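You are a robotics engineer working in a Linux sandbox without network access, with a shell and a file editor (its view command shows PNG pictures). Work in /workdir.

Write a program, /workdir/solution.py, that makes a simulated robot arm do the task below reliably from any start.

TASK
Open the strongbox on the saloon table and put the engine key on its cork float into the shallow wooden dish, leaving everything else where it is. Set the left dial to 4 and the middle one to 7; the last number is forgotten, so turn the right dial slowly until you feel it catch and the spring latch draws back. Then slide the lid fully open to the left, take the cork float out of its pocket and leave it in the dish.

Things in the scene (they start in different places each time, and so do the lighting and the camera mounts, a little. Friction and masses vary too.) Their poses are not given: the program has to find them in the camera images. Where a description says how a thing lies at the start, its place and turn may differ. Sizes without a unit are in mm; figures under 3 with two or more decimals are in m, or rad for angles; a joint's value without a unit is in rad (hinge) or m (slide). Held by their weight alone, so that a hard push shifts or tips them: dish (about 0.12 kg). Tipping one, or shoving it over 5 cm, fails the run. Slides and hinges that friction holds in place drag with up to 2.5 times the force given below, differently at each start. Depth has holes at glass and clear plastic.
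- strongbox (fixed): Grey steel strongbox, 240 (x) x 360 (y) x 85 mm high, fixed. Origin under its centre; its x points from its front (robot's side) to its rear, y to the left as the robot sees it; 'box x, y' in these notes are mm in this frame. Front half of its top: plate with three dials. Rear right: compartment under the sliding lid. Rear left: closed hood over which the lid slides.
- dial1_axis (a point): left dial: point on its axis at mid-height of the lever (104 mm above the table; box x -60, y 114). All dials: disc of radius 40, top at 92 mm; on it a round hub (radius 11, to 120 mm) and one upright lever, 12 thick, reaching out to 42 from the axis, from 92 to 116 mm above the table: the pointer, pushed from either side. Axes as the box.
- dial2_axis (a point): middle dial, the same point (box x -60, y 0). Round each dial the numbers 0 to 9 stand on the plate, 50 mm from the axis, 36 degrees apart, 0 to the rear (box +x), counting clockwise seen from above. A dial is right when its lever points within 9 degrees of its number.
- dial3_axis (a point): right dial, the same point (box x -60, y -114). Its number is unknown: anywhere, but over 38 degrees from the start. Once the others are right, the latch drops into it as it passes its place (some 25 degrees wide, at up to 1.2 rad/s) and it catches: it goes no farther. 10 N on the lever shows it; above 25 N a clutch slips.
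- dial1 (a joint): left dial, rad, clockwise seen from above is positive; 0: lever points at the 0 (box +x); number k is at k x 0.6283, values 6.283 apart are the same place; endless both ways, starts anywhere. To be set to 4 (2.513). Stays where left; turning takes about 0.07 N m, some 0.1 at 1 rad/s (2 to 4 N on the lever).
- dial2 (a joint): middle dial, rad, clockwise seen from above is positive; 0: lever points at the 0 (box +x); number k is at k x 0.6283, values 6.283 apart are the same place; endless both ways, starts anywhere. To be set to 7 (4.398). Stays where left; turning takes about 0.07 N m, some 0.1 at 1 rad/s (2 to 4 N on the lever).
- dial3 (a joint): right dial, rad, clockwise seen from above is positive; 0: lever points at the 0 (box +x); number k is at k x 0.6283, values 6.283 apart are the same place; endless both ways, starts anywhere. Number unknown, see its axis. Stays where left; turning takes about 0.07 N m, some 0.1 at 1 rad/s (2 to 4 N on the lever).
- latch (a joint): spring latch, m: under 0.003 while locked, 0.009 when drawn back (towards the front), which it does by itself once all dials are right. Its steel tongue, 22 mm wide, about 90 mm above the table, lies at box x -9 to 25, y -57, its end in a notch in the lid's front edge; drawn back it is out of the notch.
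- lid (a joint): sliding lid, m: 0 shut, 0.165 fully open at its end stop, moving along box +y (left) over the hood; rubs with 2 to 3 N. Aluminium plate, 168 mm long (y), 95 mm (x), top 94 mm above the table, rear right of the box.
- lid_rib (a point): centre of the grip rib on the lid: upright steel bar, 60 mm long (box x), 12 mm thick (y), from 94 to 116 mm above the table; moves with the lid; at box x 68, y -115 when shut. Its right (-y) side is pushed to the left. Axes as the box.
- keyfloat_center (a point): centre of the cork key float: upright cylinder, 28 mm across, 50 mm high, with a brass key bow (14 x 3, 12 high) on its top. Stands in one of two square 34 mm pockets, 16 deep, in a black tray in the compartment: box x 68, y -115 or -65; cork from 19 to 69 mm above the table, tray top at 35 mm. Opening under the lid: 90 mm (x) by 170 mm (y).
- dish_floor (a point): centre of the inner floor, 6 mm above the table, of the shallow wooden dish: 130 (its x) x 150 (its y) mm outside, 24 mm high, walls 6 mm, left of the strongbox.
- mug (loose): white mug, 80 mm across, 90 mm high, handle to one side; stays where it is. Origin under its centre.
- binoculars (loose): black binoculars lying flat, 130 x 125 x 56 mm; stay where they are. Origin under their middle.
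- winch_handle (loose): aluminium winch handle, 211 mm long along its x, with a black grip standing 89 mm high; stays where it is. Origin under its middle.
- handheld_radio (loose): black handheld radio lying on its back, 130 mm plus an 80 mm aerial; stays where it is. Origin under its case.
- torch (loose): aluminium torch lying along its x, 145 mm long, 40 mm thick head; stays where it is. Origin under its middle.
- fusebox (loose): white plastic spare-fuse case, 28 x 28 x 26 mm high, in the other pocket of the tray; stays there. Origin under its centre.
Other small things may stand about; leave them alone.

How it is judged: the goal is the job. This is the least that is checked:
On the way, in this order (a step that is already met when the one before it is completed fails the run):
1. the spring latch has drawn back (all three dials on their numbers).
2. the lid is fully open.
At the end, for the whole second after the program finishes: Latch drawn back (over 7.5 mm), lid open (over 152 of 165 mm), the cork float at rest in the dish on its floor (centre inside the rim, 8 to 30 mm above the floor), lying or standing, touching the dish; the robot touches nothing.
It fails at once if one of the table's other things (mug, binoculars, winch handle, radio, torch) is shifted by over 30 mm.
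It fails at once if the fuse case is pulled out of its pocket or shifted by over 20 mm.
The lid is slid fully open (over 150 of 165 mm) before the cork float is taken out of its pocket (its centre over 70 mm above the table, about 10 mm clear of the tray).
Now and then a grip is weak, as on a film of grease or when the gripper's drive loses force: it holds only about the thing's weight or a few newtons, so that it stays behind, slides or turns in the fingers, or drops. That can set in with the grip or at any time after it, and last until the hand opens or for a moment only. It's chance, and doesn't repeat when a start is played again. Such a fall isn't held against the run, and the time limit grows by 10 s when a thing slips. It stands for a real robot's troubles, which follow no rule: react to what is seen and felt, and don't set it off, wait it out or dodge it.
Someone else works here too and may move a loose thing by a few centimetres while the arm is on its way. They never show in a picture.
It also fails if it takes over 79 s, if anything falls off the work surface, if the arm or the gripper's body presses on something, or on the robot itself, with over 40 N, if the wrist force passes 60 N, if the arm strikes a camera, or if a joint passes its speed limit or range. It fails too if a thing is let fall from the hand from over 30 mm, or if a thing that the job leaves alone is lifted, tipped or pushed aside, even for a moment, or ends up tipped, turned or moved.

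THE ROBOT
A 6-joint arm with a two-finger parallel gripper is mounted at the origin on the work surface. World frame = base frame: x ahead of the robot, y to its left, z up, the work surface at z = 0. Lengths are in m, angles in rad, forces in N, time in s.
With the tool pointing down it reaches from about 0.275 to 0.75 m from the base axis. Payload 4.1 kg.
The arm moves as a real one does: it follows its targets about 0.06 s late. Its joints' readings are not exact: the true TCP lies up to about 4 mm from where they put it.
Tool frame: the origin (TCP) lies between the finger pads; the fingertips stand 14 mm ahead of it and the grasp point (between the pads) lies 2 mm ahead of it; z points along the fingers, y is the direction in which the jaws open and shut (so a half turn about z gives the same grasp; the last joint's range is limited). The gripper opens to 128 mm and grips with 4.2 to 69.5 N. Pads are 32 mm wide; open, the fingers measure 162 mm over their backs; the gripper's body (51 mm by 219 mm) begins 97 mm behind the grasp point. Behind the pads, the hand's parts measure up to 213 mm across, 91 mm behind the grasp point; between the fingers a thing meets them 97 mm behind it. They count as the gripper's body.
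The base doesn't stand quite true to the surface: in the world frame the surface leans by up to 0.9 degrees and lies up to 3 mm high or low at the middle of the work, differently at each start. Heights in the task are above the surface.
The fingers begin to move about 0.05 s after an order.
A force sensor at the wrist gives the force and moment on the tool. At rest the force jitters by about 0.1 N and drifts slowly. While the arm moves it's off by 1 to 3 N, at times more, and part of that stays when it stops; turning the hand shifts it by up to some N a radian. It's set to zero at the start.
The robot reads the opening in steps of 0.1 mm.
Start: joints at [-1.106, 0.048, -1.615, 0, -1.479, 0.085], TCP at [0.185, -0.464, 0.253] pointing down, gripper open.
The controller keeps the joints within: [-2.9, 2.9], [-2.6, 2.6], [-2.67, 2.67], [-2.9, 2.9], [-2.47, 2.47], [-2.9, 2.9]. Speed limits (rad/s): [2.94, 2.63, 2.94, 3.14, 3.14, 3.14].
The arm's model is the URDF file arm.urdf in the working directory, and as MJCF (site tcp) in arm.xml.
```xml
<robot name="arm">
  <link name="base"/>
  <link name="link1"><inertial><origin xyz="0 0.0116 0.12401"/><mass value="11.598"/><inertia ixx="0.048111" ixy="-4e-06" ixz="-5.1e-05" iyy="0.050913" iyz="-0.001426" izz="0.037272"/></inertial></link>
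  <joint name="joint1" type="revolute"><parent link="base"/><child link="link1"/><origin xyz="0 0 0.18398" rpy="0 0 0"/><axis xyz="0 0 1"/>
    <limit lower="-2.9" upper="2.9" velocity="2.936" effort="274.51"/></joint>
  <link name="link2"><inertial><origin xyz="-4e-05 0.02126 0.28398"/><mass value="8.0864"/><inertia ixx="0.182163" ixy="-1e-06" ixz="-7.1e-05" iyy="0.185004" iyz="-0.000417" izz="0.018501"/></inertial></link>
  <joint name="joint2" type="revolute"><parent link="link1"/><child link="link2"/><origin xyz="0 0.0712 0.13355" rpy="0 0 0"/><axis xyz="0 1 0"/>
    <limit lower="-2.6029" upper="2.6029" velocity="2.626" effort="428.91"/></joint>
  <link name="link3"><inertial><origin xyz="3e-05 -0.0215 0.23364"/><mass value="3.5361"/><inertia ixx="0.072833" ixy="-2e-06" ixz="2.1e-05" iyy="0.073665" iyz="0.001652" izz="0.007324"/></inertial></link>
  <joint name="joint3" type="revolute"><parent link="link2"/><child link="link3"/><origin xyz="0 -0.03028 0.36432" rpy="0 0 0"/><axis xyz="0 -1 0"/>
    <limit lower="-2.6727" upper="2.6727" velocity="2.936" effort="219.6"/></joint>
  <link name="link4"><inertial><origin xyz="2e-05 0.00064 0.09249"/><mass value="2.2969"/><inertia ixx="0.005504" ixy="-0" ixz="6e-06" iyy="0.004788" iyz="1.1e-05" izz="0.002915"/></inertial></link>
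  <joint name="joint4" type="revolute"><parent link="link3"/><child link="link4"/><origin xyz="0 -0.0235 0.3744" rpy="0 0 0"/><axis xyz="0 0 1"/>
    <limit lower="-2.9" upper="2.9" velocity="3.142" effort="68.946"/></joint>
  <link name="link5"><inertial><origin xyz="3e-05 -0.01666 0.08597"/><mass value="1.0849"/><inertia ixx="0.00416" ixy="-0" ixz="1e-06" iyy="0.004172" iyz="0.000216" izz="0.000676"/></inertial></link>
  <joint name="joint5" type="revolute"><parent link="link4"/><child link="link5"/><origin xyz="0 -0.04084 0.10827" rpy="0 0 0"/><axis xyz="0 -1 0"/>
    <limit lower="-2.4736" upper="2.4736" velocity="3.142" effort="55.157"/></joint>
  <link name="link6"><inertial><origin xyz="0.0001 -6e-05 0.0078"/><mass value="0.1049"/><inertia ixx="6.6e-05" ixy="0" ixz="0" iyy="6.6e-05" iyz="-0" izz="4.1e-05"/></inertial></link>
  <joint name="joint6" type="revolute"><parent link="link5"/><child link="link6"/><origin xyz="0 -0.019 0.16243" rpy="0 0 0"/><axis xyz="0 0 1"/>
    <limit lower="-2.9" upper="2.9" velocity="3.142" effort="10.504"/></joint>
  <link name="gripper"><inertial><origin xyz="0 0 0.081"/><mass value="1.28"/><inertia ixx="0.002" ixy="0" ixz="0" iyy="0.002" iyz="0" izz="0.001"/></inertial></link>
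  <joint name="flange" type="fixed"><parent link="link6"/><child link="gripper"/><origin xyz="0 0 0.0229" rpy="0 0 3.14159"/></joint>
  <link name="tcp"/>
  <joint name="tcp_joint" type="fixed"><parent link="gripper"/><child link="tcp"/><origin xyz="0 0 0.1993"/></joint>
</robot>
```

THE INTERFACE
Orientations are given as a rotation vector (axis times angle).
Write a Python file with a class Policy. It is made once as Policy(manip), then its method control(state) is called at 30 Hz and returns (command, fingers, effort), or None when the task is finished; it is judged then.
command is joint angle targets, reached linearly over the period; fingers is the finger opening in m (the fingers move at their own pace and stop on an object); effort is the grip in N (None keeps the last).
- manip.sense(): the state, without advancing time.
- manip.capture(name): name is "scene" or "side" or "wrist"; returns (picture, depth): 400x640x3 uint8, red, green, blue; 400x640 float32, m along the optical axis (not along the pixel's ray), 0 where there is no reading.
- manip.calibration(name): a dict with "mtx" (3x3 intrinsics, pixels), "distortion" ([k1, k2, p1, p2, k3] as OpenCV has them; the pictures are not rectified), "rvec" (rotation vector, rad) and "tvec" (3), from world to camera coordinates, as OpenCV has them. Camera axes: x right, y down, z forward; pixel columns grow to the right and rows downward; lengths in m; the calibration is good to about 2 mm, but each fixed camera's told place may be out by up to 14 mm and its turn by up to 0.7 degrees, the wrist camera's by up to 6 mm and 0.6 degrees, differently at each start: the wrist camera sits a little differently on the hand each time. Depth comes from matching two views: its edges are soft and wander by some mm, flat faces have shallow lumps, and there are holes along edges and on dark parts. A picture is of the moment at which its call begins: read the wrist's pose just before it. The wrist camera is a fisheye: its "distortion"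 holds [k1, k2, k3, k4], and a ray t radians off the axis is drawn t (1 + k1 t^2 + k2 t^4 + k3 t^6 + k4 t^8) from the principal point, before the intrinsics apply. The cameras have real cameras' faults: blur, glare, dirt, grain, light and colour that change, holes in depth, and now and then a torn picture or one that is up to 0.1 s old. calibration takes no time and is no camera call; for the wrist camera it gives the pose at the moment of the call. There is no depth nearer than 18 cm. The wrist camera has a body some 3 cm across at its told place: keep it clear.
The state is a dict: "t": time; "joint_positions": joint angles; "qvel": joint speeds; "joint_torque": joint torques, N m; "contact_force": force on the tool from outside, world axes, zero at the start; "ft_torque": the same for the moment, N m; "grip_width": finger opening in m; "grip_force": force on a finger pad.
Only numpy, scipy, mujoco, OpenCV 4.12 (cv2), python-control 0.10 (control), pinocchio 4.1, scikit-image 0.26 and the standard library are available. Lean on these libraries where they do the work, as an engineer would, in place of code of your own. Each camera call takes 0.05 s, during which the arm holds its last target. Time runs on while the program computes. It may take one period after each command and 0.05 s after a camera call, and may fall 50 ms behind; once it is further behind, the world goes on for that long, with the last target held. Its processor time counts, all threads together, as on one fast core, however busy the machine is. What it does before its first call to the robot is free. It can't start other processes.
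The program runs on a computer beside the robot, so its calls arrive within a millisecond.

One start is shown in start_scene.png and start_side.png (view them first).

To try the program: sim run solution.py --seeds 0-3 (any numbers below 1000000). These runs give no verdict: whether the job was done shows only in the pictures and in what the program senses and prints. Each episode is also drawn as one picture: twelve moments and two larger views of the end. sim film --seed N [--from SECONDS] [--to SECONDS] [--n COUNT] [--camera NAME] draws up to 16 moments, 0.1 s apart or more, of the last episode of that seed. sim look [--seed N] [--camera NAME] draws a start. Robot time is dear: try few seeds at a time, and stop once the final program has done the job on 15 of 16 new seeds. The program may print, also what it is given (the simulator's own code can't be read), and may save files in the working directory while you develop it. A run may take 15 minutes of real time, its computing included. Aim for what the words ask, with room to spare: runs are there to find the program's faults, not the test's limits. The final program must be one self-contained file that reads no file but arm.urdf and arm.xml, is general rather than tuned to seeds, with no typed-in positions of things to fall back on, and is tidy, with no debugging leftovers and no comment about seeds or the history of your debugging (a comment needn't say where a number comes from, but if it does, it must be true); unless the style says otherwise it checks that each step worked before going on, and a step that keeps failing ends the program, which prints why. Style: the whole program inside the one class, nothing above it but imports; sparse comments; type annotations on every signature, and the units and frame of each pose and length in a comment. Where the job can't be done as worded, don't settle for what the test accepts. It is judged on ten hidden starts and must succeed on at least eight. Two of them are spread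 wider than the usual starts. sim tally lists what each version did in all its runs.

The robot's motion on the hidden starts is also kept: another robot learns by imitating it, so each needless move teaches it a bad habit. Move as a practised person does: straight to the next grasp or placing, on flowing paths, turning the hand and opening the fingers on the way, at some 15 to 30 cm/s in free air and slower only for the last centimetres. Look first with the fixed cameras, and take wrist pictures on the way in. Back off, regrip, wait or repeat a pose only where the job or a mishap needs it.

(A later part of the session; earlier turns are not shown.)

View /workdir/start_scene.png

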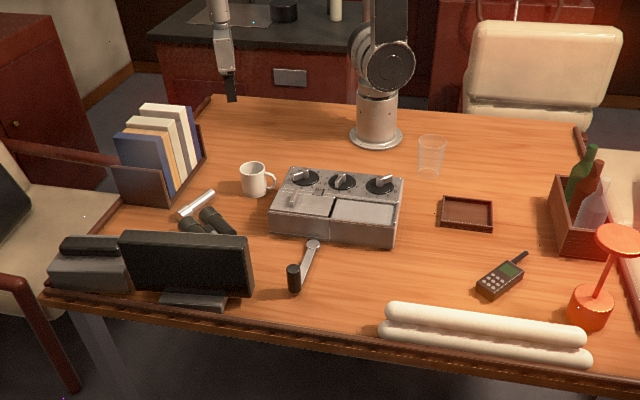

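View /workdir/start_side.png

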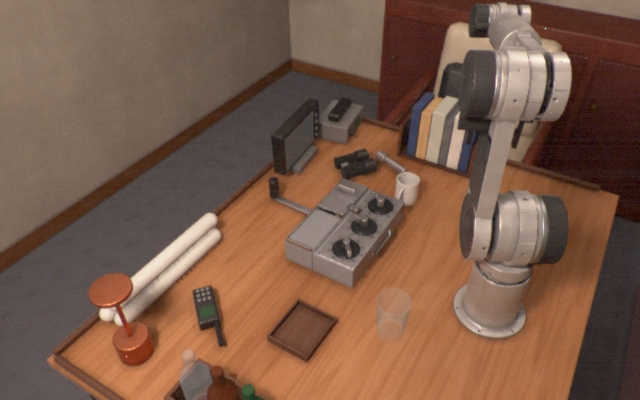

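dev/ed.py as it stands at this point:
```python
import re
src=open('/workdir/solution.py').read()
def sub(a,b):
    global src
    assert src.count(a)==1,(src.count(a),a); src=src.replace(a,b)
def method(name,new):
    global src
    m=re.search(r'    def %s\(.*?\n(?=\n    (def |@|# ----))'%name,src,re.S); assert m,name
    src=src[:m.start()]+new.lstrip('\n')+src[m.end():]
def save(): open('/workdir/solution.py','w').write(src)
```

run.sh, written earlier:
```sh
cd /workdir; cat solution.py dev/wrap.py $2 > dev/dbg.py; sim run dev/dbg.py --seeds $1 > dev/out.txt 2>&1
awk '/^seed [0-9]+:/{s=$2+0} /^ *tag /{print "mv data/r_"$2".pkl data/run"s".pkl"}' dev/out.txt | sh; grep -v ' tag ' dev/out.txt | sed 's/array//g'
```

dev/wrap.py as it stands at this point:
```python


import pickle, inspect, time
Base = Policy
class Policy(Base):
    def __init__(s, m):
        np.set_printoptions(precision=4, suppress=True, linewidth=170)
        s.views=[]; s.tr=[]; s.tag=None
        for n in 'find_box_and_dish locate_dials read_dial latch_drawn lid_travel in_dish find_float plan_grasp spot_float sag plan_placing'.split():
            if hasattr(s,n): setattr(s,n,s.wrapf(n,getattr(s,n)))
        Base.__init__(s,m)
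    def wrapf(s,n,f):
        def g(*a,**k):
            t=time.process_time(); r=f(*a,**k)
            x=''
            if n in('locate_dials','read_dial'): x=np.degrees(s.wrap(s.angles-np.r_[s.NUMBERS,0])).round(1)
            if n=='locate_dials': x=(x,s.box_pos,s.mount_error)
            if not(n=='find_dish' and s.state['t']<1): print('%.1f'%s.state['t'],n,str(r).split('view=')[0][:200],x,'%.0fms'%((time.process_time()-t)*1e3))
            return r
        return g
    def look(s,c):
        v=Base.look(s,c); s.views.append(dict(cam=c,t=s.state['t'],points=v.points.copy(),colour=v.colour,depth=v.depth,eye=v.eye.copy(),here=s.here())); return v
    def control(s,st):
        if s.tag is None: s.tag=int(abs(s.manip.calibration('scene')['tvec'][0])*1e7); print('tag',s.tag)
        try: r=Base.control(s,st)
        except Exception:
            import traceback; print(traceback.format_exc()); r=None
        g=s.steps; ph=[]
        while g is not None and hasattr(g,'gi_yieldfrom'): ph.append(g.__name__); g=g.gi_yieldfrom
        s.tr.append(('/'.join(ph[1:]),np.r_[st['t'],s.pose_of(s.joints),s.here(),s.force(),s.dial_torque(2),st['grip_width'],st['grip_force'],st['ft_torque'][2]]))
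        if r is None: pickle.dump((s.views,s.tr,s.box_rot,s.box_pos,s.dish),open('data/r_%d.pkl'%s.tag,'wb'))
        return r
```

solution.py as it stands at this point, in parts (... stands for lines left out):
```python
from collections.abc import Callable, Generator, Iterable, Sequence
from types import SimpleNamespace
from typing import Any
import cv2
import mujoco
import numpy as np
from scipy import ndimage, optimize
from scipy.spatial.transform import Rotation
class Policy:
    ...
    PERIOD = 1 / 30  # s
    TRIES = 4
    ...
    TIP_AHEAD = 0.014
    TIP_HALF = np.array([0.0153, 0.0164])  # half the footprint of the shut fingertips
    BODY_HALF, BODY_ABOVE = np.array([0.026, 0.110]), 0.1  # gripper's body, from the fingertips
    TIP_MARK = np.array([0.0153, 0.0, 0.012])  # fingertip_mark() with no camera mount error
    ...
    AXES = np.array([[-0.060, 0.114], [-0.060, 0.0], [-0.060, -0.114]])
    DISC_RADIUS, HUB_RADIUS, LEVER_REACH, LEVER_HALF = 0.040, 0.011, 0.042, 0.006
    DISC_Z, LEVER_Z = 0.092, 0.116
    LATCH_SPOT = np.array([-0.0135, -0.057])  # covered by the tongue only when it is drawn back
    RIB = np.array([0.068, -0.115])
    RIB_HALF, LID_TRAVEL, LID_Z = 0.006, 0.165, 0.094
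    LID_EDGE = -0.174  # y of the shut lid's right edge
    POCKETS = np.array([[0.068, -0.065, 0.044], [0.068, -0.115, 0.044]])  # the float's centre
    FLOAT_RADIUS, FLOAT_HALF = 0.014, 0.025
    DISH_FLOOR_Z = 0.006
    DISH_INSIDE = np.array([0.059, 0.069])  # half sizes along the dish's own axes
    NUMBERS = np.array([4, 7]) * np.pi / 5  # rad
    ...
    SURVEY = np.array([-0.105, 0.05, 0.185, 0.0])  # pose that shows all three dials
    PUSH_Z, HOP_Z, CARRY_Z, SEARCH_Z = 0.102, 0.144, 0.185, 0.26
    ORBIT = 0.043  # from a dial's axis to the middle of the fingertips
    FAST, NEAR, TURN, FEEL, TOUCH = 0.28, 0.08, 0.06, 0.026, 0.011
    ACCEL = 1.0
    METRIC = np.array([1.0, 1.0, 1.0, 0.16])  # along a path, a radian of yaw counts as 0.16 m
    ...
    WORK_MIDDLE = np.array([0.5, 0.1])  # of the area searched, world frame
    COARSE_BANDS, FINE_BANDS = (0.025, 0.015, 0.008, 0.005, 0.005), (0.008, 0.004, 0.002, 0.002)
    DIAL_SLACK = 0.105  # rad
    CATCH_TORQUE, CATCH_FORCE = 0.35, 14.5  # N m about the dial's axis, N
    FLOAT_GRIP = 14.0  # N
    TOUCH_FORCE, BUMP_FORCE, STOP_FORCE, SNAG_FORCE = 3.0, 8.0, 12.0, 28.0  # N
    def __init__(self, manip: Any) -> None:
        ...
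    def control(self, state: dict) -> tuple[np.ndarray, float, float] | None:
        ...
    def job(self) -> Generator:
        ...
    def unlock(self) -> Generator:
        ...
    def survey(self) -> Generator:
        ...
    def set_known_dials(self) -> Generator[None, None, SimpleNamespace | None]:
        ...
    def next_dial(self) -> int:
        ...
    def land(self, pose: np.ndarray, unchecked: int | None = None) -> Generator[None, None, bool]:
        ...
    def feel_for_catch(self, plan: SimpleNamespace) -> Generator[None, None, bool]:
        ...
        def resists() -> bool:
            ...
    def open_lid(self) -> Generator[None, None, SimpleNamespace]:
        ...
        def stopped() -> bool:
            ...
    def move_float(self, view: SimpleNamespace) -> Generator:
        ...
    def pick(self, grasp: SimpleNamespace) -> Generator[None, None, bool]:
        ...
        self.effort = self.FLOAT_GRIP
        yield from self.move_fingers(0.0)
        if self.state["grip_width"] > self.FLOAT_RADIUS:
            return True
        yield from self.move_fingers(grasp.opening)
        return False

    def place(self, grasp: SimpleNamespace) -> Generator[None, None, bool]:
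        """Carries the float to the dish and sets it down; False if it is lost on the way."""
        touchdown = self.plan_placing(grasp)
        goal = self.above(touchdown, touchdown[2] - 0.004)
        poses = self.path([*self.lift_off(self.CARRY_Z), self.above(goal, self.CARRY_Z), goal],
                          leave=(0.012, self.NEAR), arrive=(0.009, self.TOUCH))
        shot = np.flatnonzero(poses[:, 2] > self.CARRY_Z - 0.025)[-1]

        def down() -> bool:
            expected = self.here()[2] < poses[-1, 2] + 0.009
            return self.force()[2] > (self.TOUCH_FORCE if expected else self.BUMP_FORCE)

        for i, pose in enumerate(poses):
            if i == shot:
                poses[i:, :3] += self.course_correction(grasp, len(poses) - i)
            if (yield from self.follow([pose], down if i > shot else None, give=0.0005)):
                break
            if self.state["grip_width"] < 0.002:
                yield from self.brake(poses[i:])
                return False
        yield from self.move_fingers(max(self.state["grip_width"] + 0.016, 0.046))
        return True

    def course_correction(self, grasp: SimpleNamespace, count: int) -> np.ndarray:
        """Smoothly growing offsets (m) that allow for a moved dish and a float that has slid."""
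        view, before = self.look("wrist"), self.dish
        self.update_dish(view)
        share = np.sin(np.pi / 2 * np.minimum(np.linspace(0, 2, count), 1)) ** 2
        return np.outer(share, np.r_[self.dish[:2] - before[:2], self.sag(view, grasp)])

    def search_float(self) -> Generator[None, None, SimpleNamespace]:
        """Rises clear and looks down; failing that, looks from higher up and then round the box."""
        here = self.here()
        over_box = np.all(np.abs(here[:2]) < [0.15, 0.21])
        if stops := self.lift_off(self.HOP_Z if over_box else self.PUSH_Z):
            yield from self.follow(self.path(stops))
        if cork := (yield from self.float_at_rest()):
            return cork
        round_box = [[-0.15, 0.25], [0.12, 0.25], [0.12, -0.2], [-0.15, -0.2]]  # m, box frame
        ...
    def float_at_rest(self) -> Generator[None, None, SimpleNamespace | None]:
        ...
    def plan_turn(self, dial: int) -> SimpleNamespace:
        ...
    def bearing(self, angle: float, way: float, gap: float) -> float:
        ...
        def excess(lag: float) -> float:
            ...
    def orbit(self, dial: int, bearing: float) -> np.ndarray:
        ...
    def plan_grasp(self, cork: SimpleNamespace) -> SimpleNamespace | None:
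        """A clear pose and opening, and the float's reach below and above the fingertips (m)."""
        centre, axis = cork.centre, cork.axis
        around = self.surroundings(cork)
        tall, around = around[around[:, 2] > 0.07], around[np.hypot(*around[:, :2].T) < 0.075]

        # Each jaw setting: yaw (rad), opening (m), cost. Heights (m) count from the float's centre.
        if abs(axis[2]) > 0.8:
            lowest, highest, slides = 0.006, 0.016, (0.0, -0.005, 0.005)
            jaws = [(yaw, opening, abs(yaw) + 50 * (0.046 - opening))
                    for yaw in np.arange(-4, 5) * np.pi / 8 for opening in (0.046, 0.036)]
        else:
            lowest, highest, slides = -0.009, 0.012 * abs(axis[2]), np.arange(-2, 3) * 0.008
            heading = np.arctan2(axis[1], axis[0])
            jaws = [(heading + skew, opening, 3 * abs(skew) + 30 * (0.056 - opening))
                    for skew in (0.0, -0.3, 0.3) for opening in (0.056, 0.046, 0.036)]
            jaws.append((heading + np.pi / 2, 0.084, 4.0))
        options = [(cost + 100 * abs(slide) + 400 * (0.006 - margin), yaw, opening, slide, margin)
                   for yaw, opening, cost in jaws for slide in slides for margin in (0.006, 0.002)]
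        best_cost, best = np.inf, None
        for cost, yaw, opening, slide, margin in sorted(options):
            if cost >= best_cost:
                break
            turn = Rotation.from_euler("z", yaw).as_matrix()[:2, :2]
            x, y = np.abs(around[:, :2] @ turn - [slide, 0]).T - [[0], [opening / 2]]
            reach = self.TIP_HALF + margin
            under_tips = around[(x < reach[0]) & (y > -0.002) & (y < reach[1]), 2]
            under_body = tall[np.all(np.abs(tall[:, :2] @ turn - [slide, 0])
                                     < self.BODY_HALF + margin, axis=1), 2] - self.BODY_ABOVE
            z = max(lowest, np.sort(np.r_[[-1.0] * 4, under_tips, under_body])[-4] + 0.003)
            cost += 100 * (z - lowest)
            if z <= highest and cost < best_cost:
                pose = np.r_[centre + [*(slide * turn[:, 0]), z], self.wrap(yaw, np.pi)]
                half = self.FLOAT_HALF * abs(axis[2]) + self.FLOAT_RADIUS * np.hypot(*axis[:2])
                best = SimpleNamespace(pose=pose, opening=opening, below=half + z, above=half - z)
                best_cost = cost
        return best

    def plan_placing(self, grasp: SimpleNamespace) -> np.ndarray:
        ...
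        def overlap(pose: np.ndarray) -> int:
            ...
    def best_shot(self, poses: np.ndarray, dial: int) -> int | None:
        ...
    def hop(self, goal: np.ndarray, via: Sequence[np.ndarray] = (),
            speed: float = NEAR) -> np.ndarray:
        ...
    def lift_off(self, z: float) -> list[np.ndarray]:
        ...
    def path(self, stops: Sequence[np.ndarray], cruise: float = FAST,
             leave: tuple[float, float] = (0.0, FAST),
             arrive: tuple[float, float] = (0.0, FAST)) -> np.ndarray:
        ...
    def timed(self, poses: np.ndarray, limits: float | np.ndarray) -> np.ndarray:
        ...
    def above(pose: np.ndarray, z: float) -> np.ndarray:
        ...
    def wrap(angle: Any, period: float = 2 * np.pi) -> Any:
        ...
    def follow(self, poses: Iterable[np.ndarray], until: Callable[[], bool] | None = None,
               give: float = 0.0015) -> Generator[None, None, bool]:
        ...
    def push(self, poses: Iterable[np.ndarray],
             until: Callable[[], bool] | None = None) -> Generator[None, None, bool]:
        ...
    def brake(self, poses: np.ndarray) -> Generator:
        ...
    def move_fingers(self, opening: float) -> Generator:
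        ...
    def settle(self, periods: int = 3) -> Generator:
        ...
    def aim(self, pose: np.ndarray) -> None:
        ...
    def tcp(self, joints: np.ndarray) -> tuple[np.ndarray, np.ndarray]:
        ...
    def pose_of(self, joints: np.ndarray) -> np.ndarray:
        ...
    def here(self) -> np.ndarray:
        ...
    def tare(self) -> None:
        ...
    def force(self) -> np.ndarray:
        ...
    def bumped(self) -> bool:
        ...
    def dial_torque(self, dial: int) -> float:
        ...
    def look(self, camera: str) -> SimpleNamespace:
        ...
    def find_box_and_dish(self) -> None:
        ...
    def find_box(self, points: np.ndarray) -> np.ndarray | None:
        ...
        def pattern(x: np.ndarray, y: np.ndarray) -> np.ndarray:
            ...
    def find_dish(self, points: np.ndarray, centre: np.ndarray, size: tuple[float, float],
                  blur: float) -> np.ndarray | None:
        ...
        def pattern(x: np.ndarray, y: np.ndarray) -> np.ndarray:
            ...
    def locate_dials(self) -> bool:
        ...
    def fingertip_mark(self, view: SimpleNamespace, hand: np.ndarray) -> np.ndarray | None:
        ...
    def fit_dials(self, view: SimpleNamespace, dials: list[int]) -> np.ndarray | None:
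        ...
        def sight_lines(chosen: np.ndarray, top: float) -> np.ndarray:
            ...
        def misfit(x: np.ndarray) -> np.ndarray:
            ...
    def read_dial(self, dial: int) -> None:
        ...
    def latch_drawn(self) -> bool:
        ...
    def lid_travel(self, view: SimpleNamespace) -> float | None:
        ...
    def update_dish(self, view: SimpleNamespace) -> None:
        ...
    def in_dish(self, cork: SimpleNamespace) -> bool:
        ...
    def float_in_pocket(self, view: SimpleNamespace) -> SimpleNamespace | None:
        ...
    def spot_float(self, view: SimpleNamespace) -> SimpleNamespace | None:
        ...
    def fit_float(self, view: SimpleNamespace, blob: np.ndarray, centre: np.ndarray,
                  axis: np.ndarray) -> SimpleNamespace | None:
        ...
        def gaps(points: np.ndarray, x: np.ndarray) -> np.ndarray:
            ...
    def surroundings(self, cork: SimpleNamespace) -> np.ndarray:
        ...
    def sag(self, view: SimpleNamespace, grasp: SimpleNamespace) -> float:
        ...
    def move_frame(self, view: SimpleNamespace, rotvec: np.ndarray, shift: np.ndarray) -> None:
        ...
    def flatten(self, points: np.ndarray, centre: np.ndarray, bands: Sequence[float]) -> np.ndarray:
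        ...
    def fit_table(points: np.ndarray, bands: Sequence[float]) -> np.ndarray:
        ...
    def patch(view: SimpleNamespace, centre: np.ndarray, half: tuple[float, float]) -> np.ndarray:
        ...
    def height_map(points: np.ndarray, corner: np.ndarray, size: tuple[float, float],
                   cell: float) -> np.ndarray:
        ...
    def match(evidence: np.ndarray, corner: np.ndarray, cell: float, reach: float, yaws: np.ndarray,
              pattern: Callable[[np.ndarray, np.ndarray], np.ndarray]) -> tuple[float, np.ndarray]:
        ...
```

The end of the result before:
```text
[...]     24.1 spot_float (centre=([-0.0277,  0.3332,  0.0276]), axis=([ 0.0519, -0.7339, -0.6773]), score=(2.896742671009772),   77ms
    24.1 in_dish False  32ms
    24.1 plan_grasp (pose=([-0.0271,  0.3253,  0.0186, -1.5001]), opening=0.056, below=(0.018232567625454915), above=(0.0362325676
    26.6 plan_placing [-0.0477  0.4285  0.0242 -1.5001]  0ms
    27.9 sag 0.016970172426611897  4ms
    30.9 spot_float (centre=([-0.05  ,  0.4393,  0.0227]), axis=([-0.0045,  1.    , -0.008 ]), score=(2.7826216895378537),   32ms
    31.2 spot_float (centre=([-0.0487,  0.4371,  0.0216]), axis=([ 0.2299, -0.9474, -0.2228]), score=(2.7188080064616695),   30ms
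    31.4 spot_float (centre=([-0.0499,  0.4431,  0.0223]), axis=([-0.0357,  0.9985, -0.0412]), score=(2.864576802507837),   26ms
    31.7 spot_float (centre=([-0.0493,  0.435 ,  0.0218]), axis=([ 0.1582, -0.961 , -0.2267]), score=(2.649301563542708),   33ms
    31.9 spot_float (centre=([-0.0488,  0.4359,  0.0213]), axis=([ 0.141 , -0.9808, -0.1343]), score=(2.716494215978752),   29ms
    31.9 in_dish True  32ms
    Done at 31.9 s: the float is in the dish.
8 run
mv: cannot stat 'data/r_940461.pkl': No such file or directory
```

```bash
cd /workdir; grep upsets dev/out.txt | sed 's/.*upsets//'; cat > dev/e5.py <<'E'
from ed import *
method('place','''
    def place(self, grasp: SimpleNamespace) -> Generator[None, None, bool]:
        """Sets the float down in the dish; False if it is lost on the way."""
        while not (yield from self.carry(grasp)):
            yield from self.move_fingers(0.0)
            if self.state["grip_width"] < 0.002:
                return False
        yield from self.move_fingers(max(self.state["grip_width"] + 0.016, 0.046))
        return True

    def carry(self, grasp: SimpleNamespace) -> Generator[None, None, bool]:
        """Lowers the float onto the dish's floor; halts and returns False if the jaws close in."""
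        touchdown, width = self.plan_placing(grasp), self.state["grip_width"]
        goal = self.above(touchdown, touchdown[2] - 0.004)
        poses = self.path([*self.lift_off(self.CARRY_Z), self.above(goal, self.CARRY_Z), goal],
                          leave=(0.012, self.NEAR), arrive=(0.009, self.TOUCH))
        shot = np.flatnonzero(poses[:, 2] > self.CARRY_Z - 0.025)[-1]

        def slipped() -> bool:
            return self.state["grip_width"] < max(width - 0.003, 0.002)

        def halt() -> bool:
            expected = self.here()[2] < poses[-1, 2] + 0.009
            return slipped() or self.bumped() or (expected and self.force()[2] > self.TOUCH_FORCE)

        for i, pose in enumerate(poses[:shot]):
            yield from self.follow([pose])
            if slipped():
                yield from self.brake(poses[i:])
                return False
        poses[shot:, :3] += self.course_correction(grasp, len(poses) - shot)
        yield from self.follow(poses[shot:], halt, give=0.0005)
        return not slipped()
''')
sub('''            jaws.append((heading + np.pi / 2, 0.084, 4.0))
''','''            jaws += [(heading + np.pi / 2 + skew, opening, 4 + 3 * abs(skew) - 10 * opening)
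                     for skew in (0.0, -0.17, 0.17) for opening in (0.084, 0.076, 0.068)]
''')
sub("-0.009, 0.012 * abs(axis[2]), np.arange","-0.008, 0.012 * abs(axis[2]), np.arange")
sub("            if z <= highest and cost < best_cost:","            end_on = opening > 0.06\n            if z <= highest + 0.006 * end_on and cost < best_cost:")
save()
E
grep -q "def carry" solution.py || python3 dev/e5.py; sed -i 's/pickle.dump((s.views,/pickle.dump((s.views[-8:],/' dev/wrap.py; rm -f data/r_*
for s in 33 35-36; do sh dev/run.sh $s dev/fault.py | grep -v -e find_box -e drawn -e lid_tr -e locate -e 'sag 0.0 ' -e read_dial -e in_dish | sed 's/np.float64//g;s/namespace//;s/peaks.*limit)//' | cut -c1-170; done
cd dev; python3 - <<'E'
from itertools import groupby
import pickle,numpy as np
np.set_printoptions(precision=1,suppress=True,linewidth=170)
tr=pickle.load(open('../data/run35.pkl','rb'))[1]
for n,g in groupby(tr,lambda t:t[0]):
    g=list(g);t=g[0][1]
    if t[0]>26: print(n,round(t[0],2),t[5:8]*1000,t[9:12],t[13]*1000)
E
```

```text
: ['dish was moved 18 mm at 30.9 s']
: ['dish was moved 22 mm at 4.6 s']
seed 33: ran (35.52 s, 0.3 s of it while the program computed)
  : {'wrist_N': 11.86, 'joint_speed': 0.31}; upsets: ['dish was moved 18 mm at 30.7 s']
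  printed:
    SHORT TURN 1
    23.1 plan_grasp (pose=([ 0.0678, -0.0638,  0.0504,  0.    ]), opening=0.046, below=(0.03123131601930701), above=(0.019231316019307006))  7ms
    25.1 plan_placing [-0.1517  0.3209  0.0372  0.    ]  0ms
    DROP 25 [ 0.0632 -0.0507  0.1658 -0.0034]
    26.6 spot_float (centre=([ 0.043 , -0.0807,  0.049 ]), axis=([-0.3967,  0.9179, -0.0056]), score=(2.500250995156578),   32ms
    26.8 spot_float (centre=([ 0.0431, -0.081 ,  0.0489]), axis=([-0.3923,  0.9198, -0.0055]), score=(2.5074050859598853),   25ms
    26.8 plan_grasp (pose=([ 0.0509, -0.0792,  0.0499,  0.2331]), opening=0.068, below=(0.015127249558211972), above=(0.013146577406771585))  23ms
    28.7 plan_placing [-0.1517  0.3209  0.0211  0.2331]  0ms
    33.8 spot_float (centre=([-0.1286,  0.3262,  0.0193]), axis=([-0.23  ,  0.9731,  0.0105]), score=(2.8918864097363084),   50ms
    34.1 spot_float (centre=([-0.1288,  0.3261,  0.0193]), axis=([-0.2257,  0.9742,  0.0025]), score=(2.895204513399154),   58ms
    Done at 34.1 s: the float is in the dish.
1 run
seed 35: ran (36.11 s, 0.24 s of it while the program computed)
  : {'wrist_N': 14.12, 'joint_speed': 0.54}; upsets: ['dish was moved 22 mm at 4.5 s']
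  printed:
    22.9 plan_grasp (pose=([ 0.0677, -0.1164,  0.0516,  0.    ]), opening=0.046, below=(0.031646964793005175), above=(0.01964696479300517))  4ms
    25.0 plan_placing [-0.066   0.416   0.0376  0.    ]  0ms
    DROP 56 [-0.0038  0.1704  0.1879 -0.0003]
    27.5 spot_float (centre=([-0.0269,  0.2878,  0.0134]), axis=([-0.1581,  0.9874, -0.    ]), score=(2.887159784400196),   23ms
    27.8 spot_float (centre=([-0.0273,  0.2886,  0.0133]), axis=([-0.1642,  0.9864,  0.0117]), score=(2.8941176470588235),   26ms
    27.8 plan_grasp (pose=([-0.0273,  0.2886,  0.0053, -1.4058]), opening=0.056, below=(0.0062907228073768775), above=(0.02229072280737688))  4ms
    30.1 plan_placing [-0.058   0.44    0.0123 -1.4058]  0ms
    34.5 spot_float (centre=([-0.0572,  0.44  ,  0.0191]), axis=([-0.1539,  0.988 , -0.0088]), score=(2.891312461123782),   24ms
    34.7 spot_float (centre=([-0.0572,  0.4396,  0.0191]), axis=([-0.1728,  0.9849, -0.007 ]), score=(2.8922930481632556),   25ms
    Done at 34.7 s: the float is in the dish.
seed 36: ran (30.33 s, 0.25 s of it while the program computed)
  : {'wrist_N': 14.32, 'joint_speed': 0.32}
  printed:
    SHORT TURN 1
    23.4 plan_grasp (pose=([ 0.0667, -0.0659,  0.0498,  0.    ]), opening=0.046, below=(0.03128383617600734), above=(0.01928383617600734))  7ms
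    25.3 plan_placing [-0.1548  0.2881  0.0373  0.    ]  3ms
    DROP 69 [-0.144   0.2764  0.1623 -0.0002]
    28.7 spot_float (centre=([-0.1422,  0.338 ,  0.0228]), axis=([-0.0634, -0.9918, -0.1107]), score=(2.8308844623926546),   26ms
    28.9 spot_float (centre=([-0.142 ,  0.3378,  0.0227]), axis=([-0.0678, -0.9924, -0.1023]), score=(2.833222064285387),   29ms
    Done at 28.9 s: the float is in the dish.
2 run
move_float/place/carry/brake/follow 27.17 [-24.2 252.4 188.2] [-1.4  1.5  0.5] 21.877
move_float/place/move_fingers/settle 27.33 [-32.9 288.2 187.7] [-0.5  3.2  1.2] 1.048
move_float/place/move_fingers 27.43 [-33.8 290.9 186.4] [-0.3  1.1 -0. ] 0.524
move_float/search_float/float_at_rest/settle 27.47 [-33.7 289.9 186. ] [0.2 0.9 0.3] 0.524
move_float/pick/follow 27.78 [-33.3 286.1 185.4] [0. 0. 0.] 42.968
move_float/pick/move_fingers/settle 29.87 [-28.  288.1   4.7] [0. 0. 0.] 55.937000000000005
move_float/pick/move_fingers 29.97 [-27.9 288.2   4.5] [ 0.1 -0.   0.2] 51.352000000000004
move_float/place/carry/follow 30.13 [-27.5 288.4   5.2] [-0.1 -0.2 -0.2] 27.379000000000005
move_float/place/carry/follow/settle 33.18 [-57.9 440.   10.5] [-0.4 -0.6  4.7] 27.379000000000005
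move_float/place/move_fingers/settle 33.28 [-57.9 440.1  10.4] [-1.1 -1.   6.4] 27.379000000000005
move_float/place/move_fingers 33.38 [-57.9 440.   10.5] [ 0.  -0.4  0.6] 31.964000000000006
move_float/search_float/follow 33.58 [-58.1 439.9  10.5] [-0.2 -0.3  0.6] 45.719
move_float/search_float/float_at_rest/settle 34.38 [-57.5 441.5 104.1] [ 0.3 -0.2  0.4] 45.98100000000001
 34.7 [-59.1 439.   99.7] [ 0.6 -0.3  0.4] 45.98100000000001
```

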